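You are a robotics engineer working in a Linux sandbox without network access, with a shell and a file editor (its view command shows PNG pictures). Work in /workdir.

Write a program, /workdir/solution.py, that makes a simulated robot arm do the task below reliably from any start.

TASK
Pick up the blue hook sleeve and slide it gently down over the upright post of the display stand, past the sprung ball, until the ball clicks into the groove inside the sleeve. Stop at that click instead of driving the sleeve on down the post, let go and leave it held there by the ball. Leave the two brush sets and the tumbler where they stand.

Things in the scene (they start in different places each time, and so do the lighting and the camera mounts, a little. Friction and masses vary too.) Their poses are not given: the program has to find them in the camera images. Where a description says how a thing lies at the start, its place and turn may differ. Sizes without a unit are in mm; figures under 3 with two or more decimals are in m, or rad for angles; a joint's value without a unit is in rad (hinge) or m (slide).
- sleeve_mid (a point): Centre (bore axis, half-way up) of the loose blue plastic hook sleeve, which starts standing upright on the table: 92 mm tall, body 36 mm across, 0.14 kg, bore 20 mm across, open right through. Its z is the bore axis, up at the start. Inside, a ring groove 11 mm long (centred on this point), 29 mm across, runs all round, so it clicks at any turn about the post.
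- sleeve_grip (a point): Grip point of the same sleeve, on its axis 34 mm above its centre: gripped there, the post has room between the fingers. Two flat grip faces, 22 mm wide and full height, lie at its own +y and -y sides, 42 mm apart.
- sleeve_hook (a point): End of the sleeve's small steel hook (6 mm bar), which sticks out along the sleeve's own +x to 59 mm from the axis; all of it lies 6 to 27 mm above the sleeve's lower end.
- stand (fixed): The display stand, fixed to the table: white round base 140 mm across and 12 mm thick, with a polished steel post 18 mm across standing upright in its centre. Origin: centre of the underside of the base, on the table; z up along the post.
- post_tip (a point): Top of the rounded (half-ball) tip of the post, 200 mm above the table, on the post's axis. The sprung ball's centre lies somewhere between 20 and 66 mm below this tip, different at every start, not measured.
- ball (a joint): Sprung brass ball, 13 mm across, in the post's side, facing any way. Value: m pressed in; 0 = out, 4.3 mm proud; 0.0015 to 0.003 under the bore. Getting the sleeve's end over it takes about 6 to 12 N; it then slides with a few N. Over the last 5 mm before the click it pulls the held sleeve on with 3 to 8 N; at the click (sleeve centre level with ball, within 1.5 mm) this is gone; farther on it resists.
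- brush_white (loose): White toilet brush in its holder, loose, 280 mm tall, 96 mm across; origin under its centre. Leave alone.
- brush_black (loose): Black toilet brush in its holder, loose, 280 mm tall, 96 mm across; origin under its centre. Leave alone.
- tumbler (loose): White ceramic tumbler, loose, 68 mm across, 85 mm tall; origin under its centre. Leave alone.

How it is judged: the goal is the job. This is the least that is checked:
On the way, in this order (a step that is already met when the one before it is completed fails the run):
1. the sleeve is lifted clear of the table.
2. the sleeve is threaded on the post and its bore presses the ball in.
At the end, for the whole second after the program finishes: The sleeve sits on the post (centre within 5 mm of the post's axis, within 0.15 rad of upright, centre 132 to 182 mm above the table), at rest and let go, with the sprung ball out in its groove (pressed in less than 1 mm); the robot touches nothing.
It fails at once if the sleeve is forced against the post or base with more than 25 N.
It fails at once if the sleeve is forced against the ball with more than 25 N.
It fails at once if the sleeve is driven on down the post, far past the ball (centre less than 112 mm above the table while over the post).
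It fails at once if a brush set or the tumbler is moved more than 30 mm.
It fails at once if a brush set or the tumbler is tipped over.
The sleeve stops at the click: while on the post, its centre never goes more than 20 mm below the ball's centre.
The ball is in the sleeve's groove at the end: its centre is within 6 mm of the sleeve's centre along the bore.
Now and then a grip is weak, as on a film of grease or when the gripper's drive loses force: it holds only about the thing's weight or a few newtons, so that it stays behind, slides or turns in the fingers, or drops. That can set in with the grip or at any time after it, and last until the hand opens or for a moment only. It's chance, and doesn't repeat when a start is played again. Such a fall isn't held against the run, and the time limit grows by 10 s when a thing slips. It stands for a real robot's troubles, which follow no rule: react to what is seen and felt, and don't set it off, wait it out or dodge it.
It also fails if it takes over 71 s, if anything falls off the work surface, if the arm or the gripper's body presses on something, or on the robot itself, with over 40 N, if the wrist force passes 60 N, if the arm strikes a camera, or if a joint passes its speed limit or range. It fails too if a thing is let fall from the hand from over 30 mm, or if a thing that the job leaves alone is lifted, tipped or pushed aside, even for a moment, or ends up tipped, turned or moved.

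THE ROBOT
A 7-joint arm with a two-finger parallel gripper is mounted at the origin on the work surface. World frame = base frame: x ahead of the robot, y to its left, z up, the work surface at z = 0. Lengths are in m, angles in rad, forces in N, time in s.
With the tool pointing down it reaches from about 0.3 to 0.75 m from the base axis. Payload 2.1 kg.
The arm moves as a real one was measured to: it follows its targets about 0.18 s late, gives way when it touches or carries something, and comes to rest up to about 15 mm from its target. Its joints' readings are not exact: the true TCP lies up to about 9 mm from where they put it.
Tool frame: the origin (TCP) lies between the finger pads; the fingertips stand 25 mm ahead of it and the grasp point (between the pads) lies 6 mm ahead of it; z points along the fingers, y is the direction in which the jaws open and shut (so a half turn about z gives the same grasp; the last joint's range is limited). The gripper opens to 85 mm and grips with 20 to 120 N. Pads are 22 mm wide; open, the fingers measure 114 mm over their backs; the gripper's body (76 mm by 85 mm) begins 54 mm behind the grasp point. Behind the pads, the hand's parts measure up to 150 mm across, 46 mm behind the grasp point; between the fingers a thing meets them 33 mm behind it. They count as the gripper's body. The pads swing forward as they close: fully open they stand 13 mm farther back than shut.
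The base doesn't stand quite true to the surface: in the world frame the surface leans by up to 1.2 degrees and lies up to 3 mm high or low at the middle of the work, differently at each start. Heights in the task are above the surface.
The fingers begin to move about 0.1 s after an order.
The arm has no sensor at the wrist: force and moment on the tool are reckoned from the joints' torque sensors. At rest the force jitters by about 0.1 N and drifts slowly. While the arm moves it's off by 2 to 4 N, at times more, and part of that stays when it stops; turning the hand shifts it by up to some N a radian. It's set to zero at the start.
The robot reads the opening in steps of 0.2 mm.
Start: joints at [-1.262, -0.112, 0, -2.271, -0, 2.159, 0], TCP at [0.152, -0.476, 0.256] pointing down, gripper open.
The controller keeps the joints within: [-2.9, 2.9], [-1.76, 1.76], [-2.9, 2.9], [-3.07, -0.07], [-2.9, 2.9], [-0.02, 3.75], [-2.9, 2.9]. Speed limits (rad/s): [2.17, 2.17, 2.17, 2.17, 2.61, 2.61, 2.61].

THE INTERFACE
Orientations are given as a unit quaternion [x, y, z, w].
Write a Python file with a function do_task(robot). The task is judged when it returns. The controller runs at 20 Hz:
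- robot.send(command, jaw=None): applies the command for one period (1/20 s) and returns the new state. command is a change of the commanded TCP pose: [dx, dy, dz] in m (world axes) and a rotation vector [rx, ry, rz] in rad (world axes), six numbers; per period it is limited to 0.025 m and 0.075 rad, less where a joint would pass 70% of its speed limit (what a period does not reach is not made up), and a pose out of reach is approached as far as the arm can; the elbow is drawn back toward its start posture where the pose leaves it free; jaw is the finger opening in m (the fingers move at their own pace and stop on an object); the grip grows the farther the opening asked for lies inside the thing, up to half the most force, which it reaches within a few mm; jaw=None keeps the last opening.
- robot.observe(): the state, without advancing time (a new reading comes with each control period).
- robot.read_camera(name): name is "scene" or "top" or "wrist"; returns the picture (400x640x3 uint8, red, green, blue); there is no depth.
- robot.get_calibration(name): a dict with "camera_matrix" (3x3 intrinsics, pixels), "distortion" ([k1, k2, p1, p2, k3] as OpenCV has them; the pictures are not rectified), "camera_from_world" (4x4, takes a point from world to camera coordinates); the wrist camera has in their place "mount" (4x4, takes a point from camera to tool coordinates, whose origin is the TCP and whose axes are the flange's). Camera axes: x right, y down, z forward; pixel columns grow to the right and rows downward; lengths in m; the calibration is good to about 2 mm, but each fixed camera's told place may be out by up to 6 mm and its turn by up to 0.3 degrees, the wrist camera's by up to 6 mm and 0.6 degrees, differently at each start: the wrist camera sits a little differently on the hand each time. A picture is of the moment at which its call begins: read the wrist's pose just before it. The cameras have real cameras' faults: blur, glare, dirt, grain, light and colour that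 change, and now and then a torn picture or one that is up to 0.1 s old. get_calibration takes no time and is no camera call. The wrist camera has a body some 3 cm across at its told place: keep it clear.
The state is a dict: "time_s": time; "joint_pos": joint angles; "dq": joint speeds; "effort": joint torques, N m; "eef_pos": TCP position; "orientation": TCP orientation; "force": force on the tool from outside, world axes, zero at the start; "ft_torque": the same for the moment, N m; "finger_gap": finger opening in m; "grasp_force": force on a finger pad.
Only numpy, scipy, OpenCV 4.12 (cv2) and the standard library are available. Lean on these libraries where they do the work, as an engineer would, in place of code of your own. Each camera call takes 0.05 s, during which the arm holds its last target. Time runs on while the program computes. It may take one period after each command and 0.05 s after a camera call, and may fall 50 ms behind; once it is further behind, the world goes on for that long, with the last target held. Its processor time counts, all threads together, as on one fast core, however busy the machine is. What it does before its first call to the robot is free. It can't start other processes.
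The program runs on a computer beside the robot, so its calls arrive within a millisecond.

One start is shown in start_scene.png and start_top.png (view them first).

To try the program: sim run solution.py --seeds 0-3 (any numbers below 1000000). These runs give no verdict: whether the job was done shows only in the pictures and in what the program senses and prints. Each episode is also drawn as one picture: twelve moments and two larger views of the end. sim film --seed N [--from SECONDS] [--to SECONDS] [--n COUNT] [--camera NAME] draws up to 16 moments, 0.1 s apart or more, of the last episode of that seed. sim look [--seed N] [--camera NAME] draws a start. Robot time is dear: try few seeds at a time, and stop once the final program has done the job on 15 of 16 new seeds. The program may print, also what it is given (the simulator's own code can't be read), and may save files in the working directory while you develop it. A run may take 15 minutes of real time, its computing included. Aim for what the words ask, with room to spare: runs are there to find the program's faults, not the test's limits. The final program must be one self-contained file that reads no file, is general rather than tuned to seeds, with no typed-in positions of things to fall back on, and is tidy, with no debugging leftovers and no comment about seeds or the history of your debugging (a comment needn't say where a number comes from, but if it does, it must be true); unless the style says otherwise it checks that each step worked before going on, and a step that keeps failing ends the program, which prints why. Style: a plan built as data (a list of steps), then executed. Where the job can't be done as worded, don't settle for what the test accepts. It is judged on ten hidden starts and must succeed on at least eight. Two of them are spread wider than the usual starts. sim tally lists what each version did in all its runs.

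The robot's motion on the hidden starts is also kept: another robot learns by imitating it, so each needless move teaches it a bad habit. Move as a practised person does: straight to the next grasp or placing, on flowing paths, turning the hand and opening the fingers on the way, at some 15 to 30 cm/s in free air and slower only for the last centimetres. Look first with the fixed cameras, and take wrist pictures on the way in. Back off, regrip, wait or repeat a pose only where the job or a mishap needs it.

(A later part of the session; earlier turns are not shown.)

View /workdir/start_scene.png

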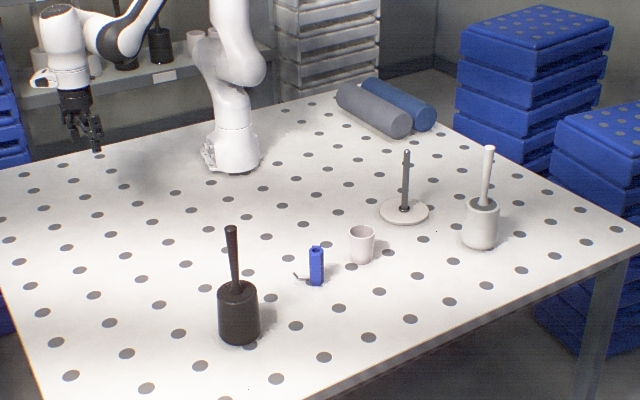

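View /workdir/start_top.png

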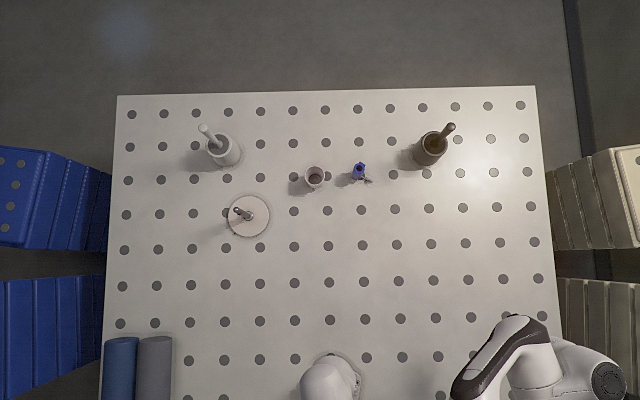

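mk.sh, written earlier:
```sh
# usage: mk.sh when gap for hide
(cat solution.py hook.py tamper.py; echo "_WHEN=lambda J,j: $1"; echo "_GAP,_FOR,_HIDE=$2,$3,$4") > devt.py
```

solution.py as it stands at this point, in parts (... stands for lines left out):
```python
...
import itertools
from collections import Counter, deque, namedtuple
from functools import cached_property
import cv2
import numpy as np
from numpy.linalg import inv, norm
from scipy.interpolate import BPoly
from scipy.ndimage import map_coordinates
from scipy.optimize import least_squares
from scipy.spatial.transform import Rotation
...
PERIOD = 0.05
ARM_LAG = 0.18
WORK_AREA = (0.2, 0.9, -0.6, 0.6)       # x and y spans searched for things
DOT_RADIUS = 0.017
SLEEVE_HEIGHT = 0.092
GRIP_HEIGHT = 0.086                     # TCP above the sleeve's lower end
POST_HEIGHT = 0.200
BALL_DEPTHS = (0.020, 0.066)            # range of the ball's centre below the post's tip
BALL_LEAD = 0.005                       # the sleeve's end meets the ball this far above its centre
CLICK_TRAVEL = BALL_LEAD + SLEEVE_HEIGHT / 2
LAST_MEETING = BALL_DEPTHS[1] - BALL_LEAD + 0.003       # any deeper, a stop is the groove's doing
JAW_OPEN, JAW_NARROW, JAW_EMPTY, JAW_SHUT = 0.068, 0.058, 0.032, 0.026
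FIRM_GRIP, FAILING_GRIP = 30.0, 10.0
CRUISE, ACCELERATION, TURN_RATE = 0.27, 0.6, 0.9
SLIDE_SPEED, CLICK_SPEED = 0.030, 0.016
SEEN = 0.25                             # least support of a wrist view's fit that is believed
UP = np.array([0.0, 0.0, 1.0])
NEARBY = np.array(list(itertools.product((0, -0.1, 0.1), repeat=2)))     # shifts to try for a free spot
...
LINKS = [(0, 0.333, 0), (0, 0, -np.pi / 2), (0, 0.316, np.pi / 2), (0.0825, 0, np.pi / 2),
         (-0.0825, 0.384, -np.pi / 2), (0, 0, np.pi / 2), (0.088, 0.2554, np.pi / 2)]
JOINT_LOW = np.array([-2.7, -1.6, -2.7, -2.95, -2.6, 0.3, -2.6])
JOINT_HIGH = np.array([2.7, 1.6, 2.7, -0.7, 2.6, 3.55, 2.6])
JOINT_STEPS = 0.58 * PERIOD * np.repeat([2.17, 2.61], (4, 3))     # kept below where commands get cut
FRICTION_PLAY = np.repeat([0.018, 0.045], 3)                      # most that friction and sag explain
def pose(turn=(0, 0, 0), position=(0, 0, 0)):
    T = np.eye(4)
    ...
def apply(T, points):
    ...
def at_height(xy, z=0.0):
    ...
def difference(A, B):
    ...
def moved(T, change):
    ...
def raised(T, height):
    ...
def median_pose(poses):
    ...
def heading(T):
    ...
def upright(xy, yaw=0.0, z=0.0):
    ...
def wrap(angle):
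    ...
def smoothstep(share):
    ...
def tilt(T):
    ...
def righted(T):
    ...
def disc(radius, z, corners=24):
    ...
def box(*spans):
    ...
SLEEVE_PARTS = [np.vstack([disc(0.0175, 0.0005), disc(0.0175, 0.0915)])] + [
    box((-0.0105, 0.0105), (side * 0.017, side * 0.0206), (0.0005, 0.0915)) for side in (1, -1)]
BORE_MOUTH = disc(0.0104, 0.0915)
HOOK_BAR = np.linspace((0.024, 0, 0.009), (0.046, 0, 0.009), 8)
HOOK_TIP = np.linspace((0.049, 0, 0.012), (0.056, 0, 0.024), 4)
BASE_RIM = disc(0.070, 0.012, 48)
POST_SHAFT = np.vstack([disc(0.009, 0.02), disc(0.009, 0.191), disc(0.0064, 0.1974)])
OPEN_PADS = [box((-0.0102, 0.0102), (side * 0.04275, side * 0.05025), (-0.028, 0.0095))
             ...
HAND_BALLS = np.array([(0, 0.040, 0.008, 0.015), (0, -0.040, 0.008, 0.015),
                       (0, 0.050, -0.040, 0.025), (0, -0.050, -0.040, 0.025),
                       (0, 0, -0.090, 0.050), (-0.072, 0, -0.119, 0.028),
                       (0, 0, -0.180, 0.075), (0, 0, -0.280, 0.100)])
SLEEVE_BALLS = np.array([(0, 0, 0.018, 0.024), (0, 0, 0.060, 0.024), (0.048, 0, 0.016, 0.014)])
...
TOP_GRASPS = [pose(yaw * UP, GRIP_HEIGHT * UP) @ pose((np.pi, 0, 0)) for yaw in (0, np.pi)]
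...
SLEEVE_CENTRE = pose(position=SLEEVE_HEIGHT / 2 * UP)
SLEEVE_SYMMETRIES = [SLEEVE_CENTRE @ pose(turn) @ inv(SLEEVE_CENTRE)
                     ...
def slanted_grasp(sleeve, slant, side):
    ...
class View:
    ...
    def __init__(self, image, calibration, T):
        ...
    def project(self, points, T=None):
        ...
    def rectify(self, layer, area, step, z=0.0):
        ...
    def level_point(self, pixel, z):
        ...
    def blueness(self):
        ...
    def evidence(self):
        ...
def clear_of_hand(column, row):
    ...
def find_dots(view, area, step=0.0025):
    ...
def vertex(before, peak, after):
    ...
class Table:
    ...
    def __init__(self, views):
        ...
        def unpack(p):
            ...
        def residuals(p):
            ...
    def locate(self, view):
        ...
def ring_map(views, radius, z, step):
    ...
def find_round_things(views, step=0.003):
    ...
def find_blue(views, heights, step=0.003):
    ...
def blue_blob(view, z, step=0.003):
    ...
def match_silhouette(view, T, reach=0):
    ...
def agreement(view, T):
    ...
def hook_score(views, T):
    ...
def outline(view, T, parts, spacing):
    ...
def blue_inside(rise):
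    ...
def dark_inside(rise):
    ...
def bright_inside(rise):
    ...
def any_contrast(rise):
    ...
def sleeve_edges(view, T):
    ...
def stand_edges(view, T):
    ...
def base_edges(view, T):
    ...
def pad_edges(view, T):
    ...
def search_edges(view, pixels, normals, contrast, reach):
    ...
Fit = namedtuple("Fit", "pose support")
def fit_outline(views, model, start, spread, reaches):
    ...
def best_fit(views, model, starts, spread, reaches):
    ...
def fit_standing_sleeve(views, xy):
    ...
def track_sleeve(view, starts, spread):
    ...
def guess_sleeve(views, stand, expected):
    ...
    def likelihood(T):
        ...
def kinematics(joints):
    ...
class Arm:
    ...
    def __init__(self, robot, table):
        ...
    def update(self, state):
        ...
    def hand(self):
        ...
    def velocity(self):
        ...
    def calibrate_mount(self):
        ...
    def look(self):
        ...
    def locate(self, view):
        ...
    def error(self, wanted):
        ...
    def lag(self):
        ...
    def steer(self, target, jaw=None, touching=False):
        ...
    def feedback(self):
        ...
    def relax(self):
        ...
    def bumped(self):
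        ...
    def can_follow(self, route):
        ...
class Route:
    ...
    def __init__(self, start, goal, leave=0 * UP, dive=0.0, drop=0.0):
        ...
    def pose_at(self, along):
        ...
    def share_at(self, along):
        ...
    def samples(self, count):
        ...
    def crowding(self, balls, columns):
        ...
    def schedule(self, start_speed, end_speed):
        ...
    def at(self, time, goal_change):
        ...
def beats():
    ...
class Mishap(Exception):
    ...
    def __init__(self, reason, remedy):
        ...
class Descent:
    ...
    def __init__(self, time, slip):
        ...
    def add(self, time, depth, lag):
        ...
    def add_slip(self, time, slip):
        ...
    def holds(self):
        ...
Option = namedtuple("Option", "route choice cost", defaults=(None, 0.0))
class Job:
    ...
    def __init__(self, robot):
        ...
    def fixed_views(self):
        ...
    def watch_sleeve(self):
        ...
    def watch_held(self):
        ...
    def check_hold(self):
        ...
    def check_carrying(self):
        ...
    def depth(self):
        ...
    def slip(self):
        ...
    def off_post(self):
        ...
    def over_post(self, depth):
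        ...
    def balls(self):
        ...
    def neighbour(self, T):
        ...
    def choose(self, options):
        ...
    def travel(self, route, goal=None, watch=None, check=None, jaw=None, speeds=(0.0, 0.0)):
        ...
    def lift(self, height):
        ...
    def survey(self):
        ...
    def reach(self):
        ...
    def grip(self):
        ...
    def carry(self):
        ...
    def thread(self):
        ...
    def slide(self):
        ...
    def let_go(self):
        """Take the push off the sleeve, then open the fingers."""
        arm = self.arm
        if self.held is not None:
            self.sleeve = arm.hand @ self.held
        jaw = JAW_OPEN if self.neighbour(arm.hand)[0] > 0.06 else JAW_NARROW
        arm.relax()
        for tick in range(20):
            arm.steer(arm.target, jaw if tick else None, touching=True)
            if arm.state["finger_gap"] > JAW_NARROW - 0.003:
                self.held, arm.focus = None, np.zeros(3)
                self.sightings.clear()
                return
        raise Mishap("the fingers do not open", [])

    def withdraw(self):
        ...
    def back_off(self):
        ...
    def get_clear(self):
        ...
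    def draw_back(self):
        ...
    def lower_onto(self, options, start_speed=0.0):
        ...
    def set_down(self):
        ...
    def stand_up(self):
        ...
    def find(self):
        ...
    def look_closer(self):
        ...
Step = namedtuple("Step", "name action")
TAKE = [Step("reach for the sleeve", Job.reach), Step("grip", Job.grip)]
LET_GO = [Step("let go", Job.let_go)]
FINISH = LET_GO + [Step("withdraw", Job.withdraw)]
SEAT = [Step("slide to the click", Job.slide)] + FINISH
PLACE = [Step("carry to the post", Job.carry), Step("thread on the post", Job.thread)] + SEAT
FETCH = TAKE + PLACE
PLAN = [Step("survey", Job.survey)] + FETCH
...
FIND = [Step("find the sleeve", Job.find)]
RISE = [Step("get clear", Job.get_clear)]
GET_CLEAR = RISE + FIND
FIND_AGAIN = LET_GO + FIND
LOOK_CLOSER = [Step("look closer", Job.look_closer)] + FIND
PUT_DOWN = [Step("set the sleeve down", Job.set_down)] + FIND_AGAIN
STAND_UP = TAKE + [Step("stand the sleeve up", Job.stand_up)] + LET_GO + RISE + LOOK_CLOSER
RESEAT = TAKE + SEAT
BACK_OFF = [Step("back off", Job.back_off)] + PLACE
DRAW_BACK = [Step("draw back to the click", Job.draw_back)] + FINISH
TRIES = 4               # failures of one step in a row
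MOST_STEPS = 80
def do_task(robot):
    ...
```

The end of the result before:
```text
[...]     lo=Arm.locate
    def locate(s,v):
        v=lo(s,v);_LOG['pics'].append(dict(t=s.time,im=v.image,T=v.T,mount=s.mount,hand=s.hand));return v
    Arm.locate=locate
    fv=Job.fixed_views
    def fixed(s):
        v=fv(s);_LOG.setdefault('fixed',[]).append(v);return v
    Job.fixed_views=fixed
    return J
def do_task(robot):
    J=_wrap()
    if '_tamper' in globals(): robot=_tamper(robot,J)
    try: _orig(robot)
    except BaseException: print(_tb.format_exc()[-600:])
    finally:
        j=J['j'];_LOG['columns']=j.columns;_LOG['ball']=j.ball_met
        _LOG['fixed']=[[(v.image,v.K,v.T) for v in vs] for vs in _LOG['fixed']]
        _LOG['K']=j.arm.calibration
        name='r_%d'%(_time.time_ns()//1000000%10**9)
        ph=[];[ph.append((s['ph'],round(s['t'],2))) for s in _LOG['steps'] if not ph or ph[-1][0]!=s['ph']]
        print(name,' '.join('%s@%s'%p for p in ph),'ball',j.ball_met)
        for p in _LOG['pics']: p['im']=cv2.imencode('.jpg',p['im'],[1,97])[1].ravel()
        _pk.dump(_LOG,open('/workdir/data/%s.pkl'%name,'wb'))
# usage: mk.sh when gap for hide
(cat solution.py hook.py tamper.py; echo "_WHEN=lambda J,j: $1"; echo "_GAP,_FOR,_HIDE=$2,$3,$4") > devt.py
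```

```bash
cd /workdir && tail -30 solution.py; python -m pyflakes solution.py 2>&1 | head; awk 'length>110' solution.py; sim tally; cat tamper.py
```

```bash
cd /workdir && cat solution.py hook.py > dev.py; sim run dev.py --seeds 30-31
```

```text
GET_CLEAR = RISE + FIND
FIND_AGAIN = LET_GO + FIND
LOOK_CLOSER = [Step("look closer", Job.look_closer)] + FIND
PUT_DOWN = [Step("set the sleeve down", Job.set_down)] + FIND_AGAIN
STAND_UP = TAKE + [Step("stand the sleeve up", Job.stand_up)] + LET_GO + RISE + LOOK_CLOSER
RESEAT = TAKE + SEAT
BACK_OFF = [Step("back off", Job.back_off)] + PLACE
DRAW_BACK = [Step("draw back to the click", Job.draw_back)] + FINISH

TRIES = 4               # failures of one step in a row
MOST_STEPS = 80


def do_task(robot):
    job, plan, failures = Job(robot), deque(PLAN), Counter()
    for _ in range(MOST_STEPS):
        step = plan.popleft()
        try:
            plan.extend(step.action(job) or [])
            failures[step.name] = 0
        except Mishap as mishap:
            print(f"{step.name}: {mishap}")
            failures[step.name] += 1
            if failures[step.name] >= TRIES or not mishap.remedy:
                print(f"giving up at the step '{step.name}'")
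                return
            plan = deque(mishap.remedy)
        if not plan:
            return
    print("giving up: one mishap keeps following another")
        print(f"done: the sleeve rests on the ball, its centre {1e3 * (fit.pose @ SLEEVE_CENTRE)[2, 3]:.0f} mm up")
versions 1-1: 48 runs
version 2, ex.py: 3 runs, on seeds 2-4; peak wrist force 24 N, highest fall 0 mm, largest shift of a thing to be left alone 0 mm
version 3, dev.py: 3 runs, on seeds 1-3; peak wrist force 8 N, highest fall 0 mm, largest shift of a thing to be left alone 0 mm
version 4, dev.py: 8 runs, on seeds 4-11; peak wrist force 7 N, highest fall 0 mm, largest shift of a thing to be left alone 0 mm
version 5, dev.py: 6 runs, on seeds 7-8,12-15; peak wrist force 9 N, highest fall 0 mm, largest shift of a thing to be left alone 0 mm
version 6, devt.py: 1 runs, on seeds 20; peak wrist force 6 N, highest fall 8 mm, largest shift of a thing to be left alone 0 mm
version 7, devt.py: 2 runs, on seeds 21-22; peak wrist force 28 N, highest fall 142 mm, largest shift of a thing to be left alone 14 mm
version 8, devt.py: 1 runs, on seeds 23; peak wrist force 7 N, highest fall 0 mm, largest shift of a thing to be left alone 0 mm
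version 9, devt.py: 3 runs, on seeds 21-22,24; peak wrist force 28 N, highest fall 140 mm, largest shift of a thing to be left alone 0 mm
version 10, devt.py: 3 runs, on seeds 21-22,24; peak wrist force 11 N, highest fall 156 mm, largest shift of a thing to be left alone 15 mm
version 11, devt.py: 2 runs, on seeds 21,25; peak wrist force 11 N, highest fall 153 mm, largest shift of a thing to be left alone 0 mm
version 12, devt.py: 2 runs, on seeds 26-27; peak wrist force 9 N, highest fall 28 mm, largest shift of a thing to be left alone 0 mm
version 13, devt.py: 1 runs, on seeds 28; peak wrist force 14 N, highest fall 0 mm, largest shift of a thing to be left alone 0 mm
The program as it stands hasn't run.

# ---- development: fake a drop by opening the jaws under the program's feet
def _tamper(robot,J):
    class R:
        t0=None;done=False
        def __getattr__(s,n): return getattr(robot,n)
        def send(s,c,jaw=None):
            j=J['j']
            if jaw is not None: s.jaw=jaw
            if not s.done and s.t0 is None and j.held is not None and _WHEN(J,j): s.t0=j.arm.time
            if s.t0 is not None and not s.done:
                jaw=_GAP
                if j.arm.time>s.t0+_FOR: s.done=True;jaw=s.jaw
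                st=dict(robot.send(c,jaw))
                if _HIDE: st['grasp_force']=60
                return st
            return robot.send(c,jaw)
    return R()
```

```text
seed 30: ran (13.83 s, 0.13 s of it while the program computed)
  peaks (forces smoothed over 0.04 s; joint_speed as a share of its limit): {'wrist_N': 7.21, 'joint_speed': 0.29}
  printed:
    done: the sleeve rests on the ball, its centre 161 mm up
    r_221250575 reach@0.53 grip@3.68 carry@4.03 thread@6.73 slide@8.03 let_go@11.03 withdraw@11.38 ball 0.034305336970656464
seed 31: ran (14.81 s, 0.11 s of it while the program computed)
  peaks (forces smoothed over 0.04 s; joint_speed as a share of its limit): {'wrist_N': 7.28, 'joint_speed': 0.35}
  printed:
    done: the sleeve rests on the ball, its centre 176 mm up
    r_221254451 reach@0.51 grip@4.96 carry@5.31 thread@8.36 slide@9.36 let_go@12.01 withdraw@12.36 ball 0.019954000579080935
seed 30 drawn, picture: /workdir/pics/film_85_30.png
seed 31 drawn, picture: /workdir/pics/film_85_31.png
2 run
```

View /workdir/pics/film_85_31.png

```bash
cd /workdir && python an.py 2; sh mk.sh "J.get('ph')=='carry' and j.depth()<.04" 0.05 0.4 True; sim run devt.py --seeds 21
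```

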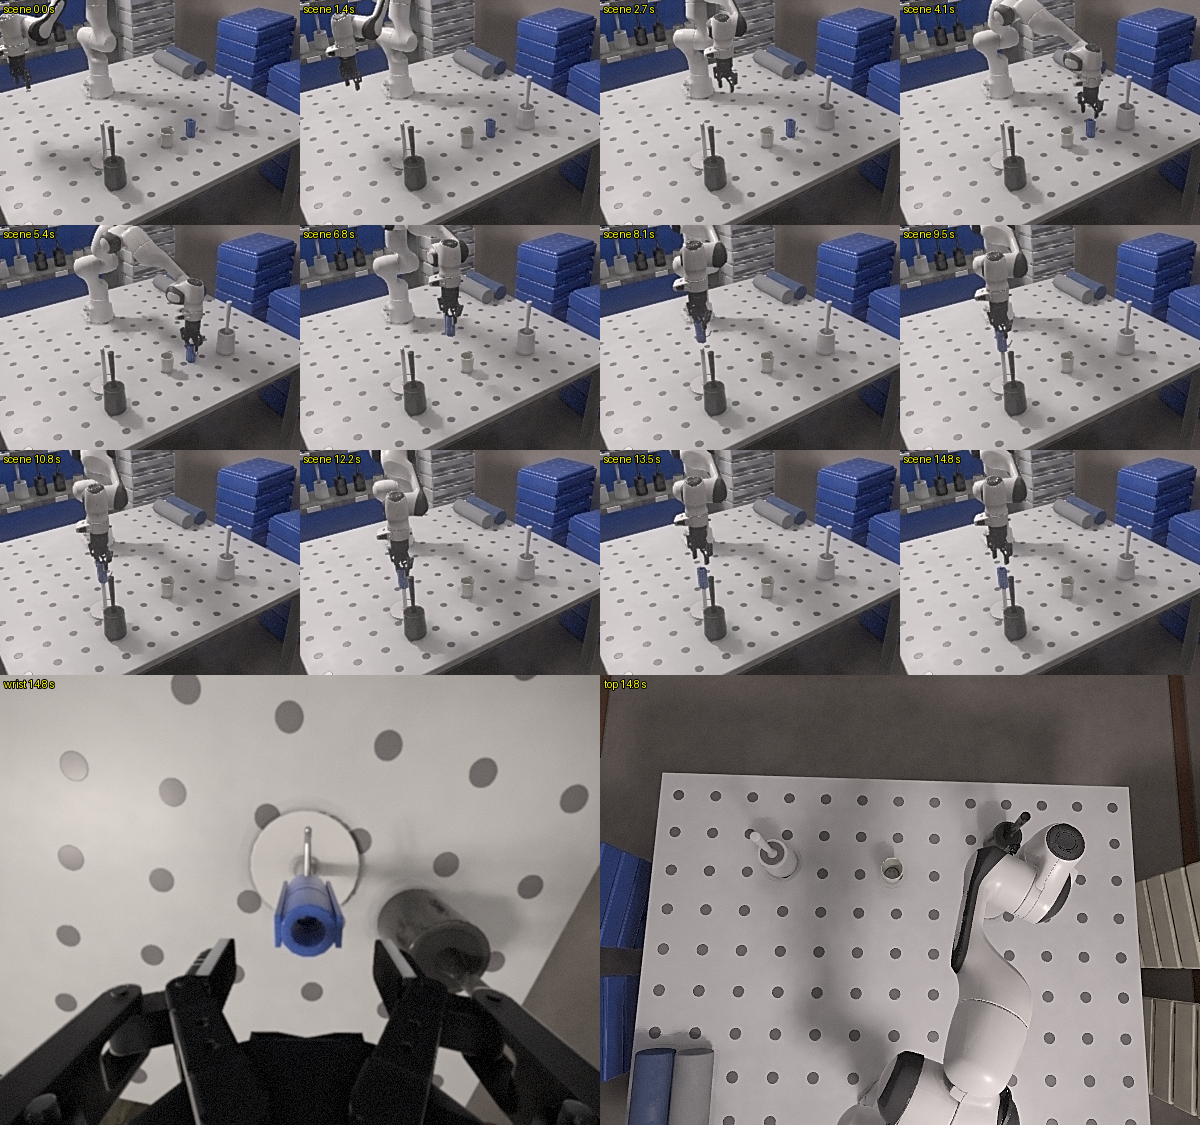

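```text
data/r_221250575.pkl held [-0.0012 -0.0003  0.086 ] [-0.0014 -0.0004  0.0855] stand moved [-1.2 -0.3]
data/r_221254451.pkl held [ 0.0001 -0.      0.0855] [-0.     -0.0002  0.0849] stand moved [ 0.3 -0.9]
seed 21: ran (31.52 s, 0.47 s of it while the program computed)
  peaks (forces smoothed over 0.04 s; joint_speed as a share of its limit): {'wrist_N': 7.2, 'joint_speed': 0.52}
  printed:
    carry to the post: the sleeve is slipping
    set the sleeve down: the sleeve has left the fingers
    find the sleeve: the sleeve is not in plain view
    done: the sleeve rests on the ball, its centre 163 mm up
    r_221434499 reach@0.54 grip@3.79 carry@4.14 set_down@5.99 let_go@6.19 find@6.64 look_closer@7.92 find@9.82 reach@10.32 grip@12.62 stand_up@12.97 let_go@15.97 get_clear@16.32 look_closer@17.48 find@18.77 reach@19.27 grip@20.77 carry@21.12 thread@24.32 slide@25.72 let_go@28.77 withdraw@29.12 ball 0.03260053152470488
seed 21 drawn, picture: /workdir/pics/film_86_21.png
1 run
```

View /workdir/pics/a.png

```bash
cd /workdir && sh mk.sh "J.get('ph')=='carry' and j.depth()<.199" 0.045 3 False; sim run devt.py --seeds 32
```

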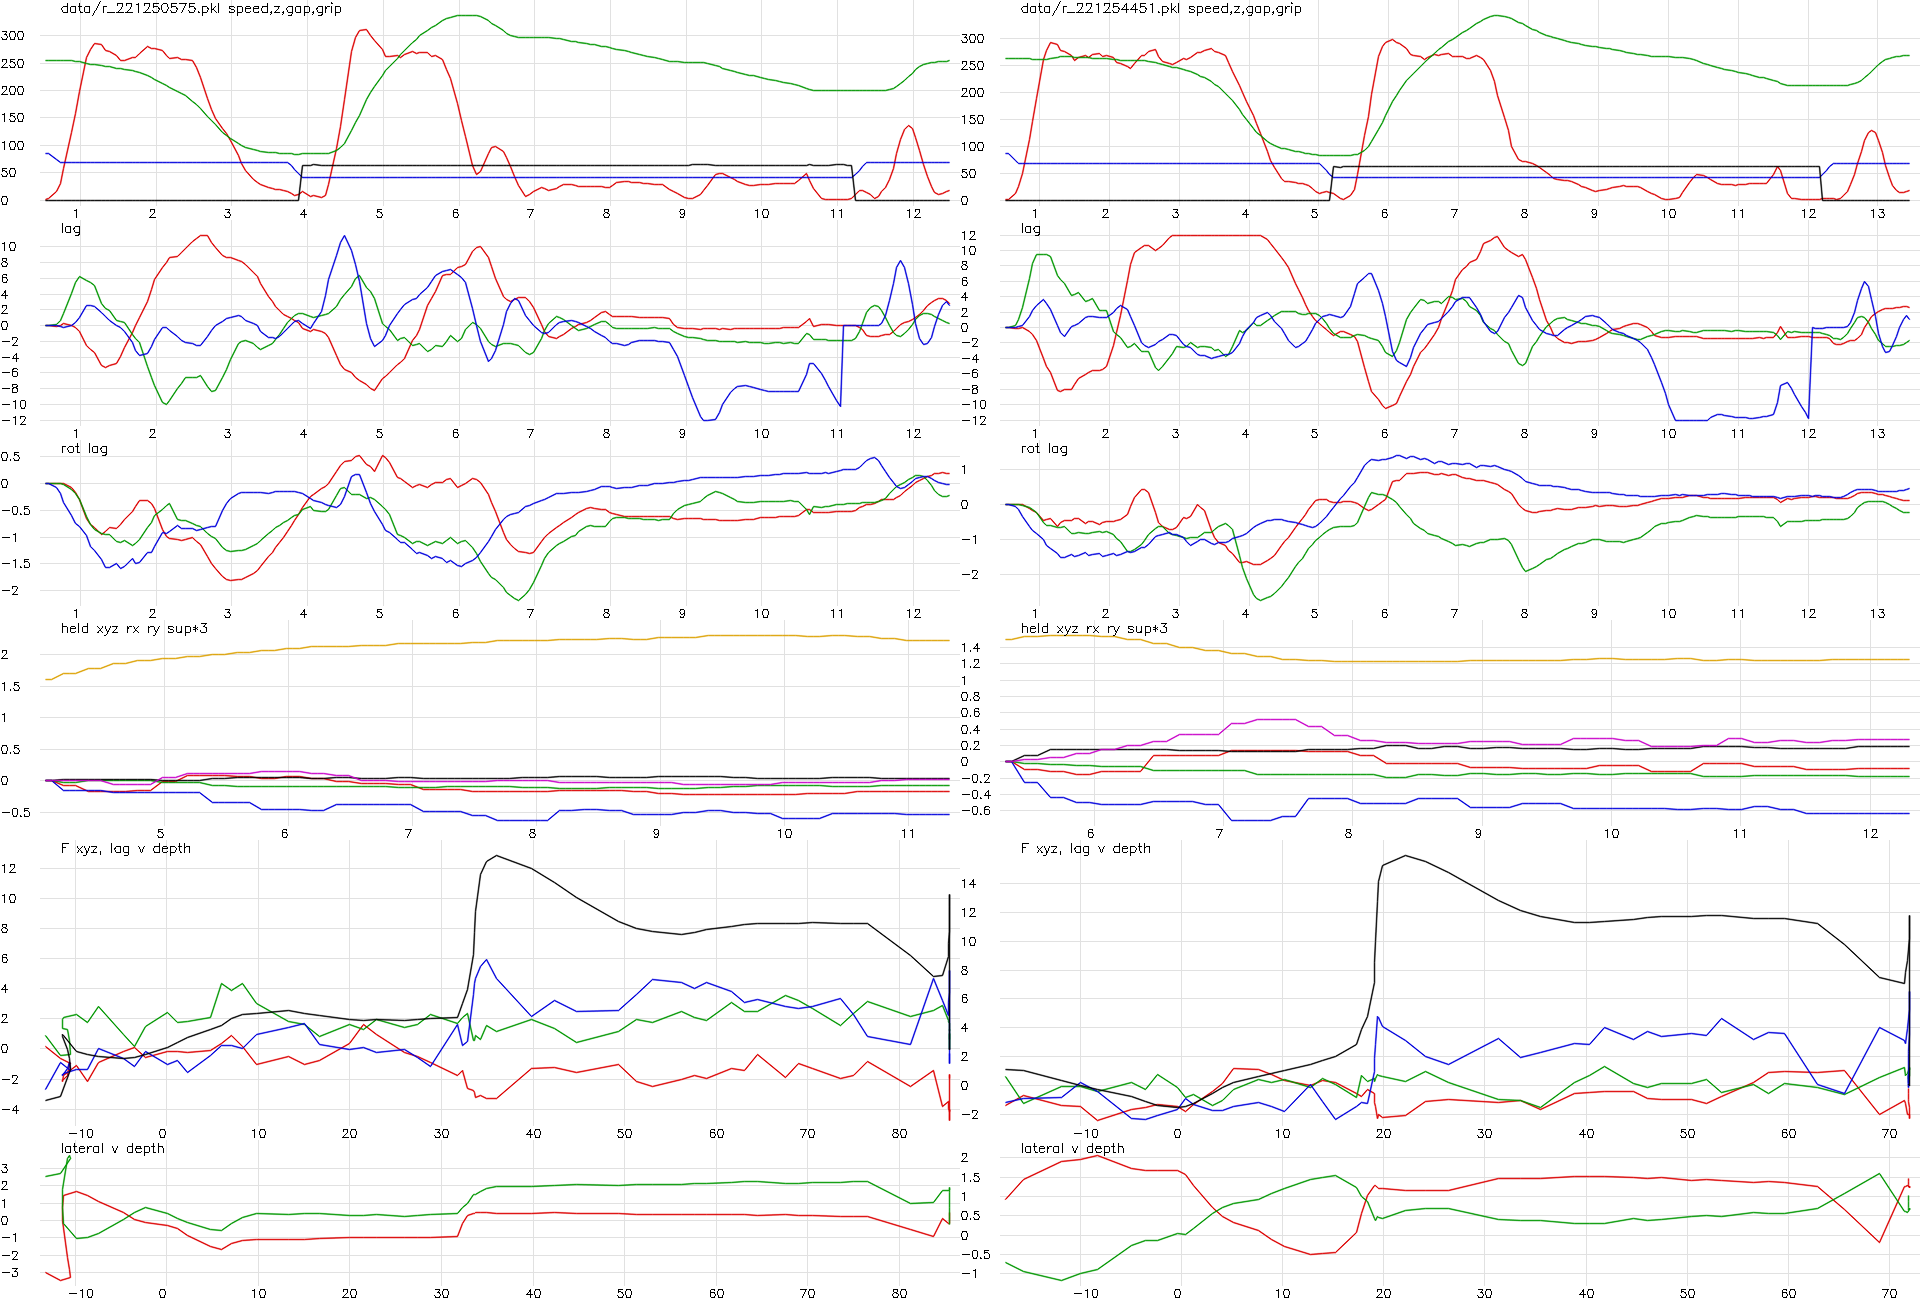

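```text
seed 32: ran (9.47 s, 0.12 s of it while the program computed)
  peaks (forces smoothed over 0.04 s; joint_speed as a share of its limit): {'wrist_N': 7.67, 'joint_speed': 0.34}
  printed:
    carry to the post: the sleeve is slipping
    let go: the fingers do not open
    giving up at the step 'let go'
    r_221498312 reach@0.53 grip@4.88 carry@5.22 set_down@5.83 let_go@7.17 ball None
seed 32 drawn, picture: /workdir/pics/film_87_32.png
1 run
```

```bash
cd /workdir && python - <<'E'
s=open('tamper.py').read()
s=s.replace("if j.arm.time>s.t0+_FOR:","if j.arm.time>s.t0+_FOR or s.jaw>.05:")
open('tamper.py','w').write(s)
s=open('solution.py').read()
s=s.replace("""        for tick in range(20):
            arm.steer(arm.target, jaw if tick""","""        for tick in range(40):
            arm.steer(arm.target, jaw if tick""")
s=s.replace("""        print(f"done: the sleeve rests on the ball, its centre {1e3 * (fit.pose @ SLEEVE_CENTRE)[2, 3]:.0f} mm up")
""","""        height = (fit.pose @ SLEEVE_CENTRE)[2, 3]
        print(f"done: the sleeve rests on the ball, its centre {1e3 * height:.0f} mm up")
""")
open('solution.py','w').write(s)
E
sh mk.sh "J.get('ph')=='carry' and j.depth()<.199" 0.045 3 False; sim run devt.py --seeds 32
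python - <<'E'
import ast,re
s=open('/workdir/solution.py').read()
t=ast.parse(s)
names=set()
for n in ast.walk(t):
    if isinstance(n,(ast.FunctionDef,ast.ClassDef)): names.add(n.name)
    if isinstance(n,ast.Name) and isinstance(n.ctx,ast.Store): names.add(n.id)
    if isinstance(n,ast.alias): names.add(n.asname or n.name)
    if isinstance(n,ast.Attribute) and isinstance(n.ctx,ast.Store): names.add(n.attr)
print([n for n in names if len(re.findall(r'\b'+n+r'\b',s))<2])
E
```

```text
seed 32: ran (30.67 s, 0.33 s of it while the program computed)
  peaks (forces smoothed over 0.04 s; joint_speed as a share of its limit): {'wrist_N': 8.7, 'joint_speed': 0.59}
  printed:
    carry to the post: the sleeve is slipping
    done: the sleeve rests on the ball, its centre 155 mm up
    r_221687142 reach@0.51 grip@4.86 carry@5.21 set_down@5.81 let_go@7.16 find@7.46 reach@7.99 grip@11.29 stand_up@11.69 let_go@14.74 get_clear@15.14 look_closer@16.29 find@17.49 reach@17.98 grip@20.88 carry@21.23 thread@23.82 slide@24.68 let_go@27.88 withdraw@28.23 ball 0.04010486180324029
seed 32 drawn, picture: /workdir/pics/film_88_32.png
1 run
['do_task']
```

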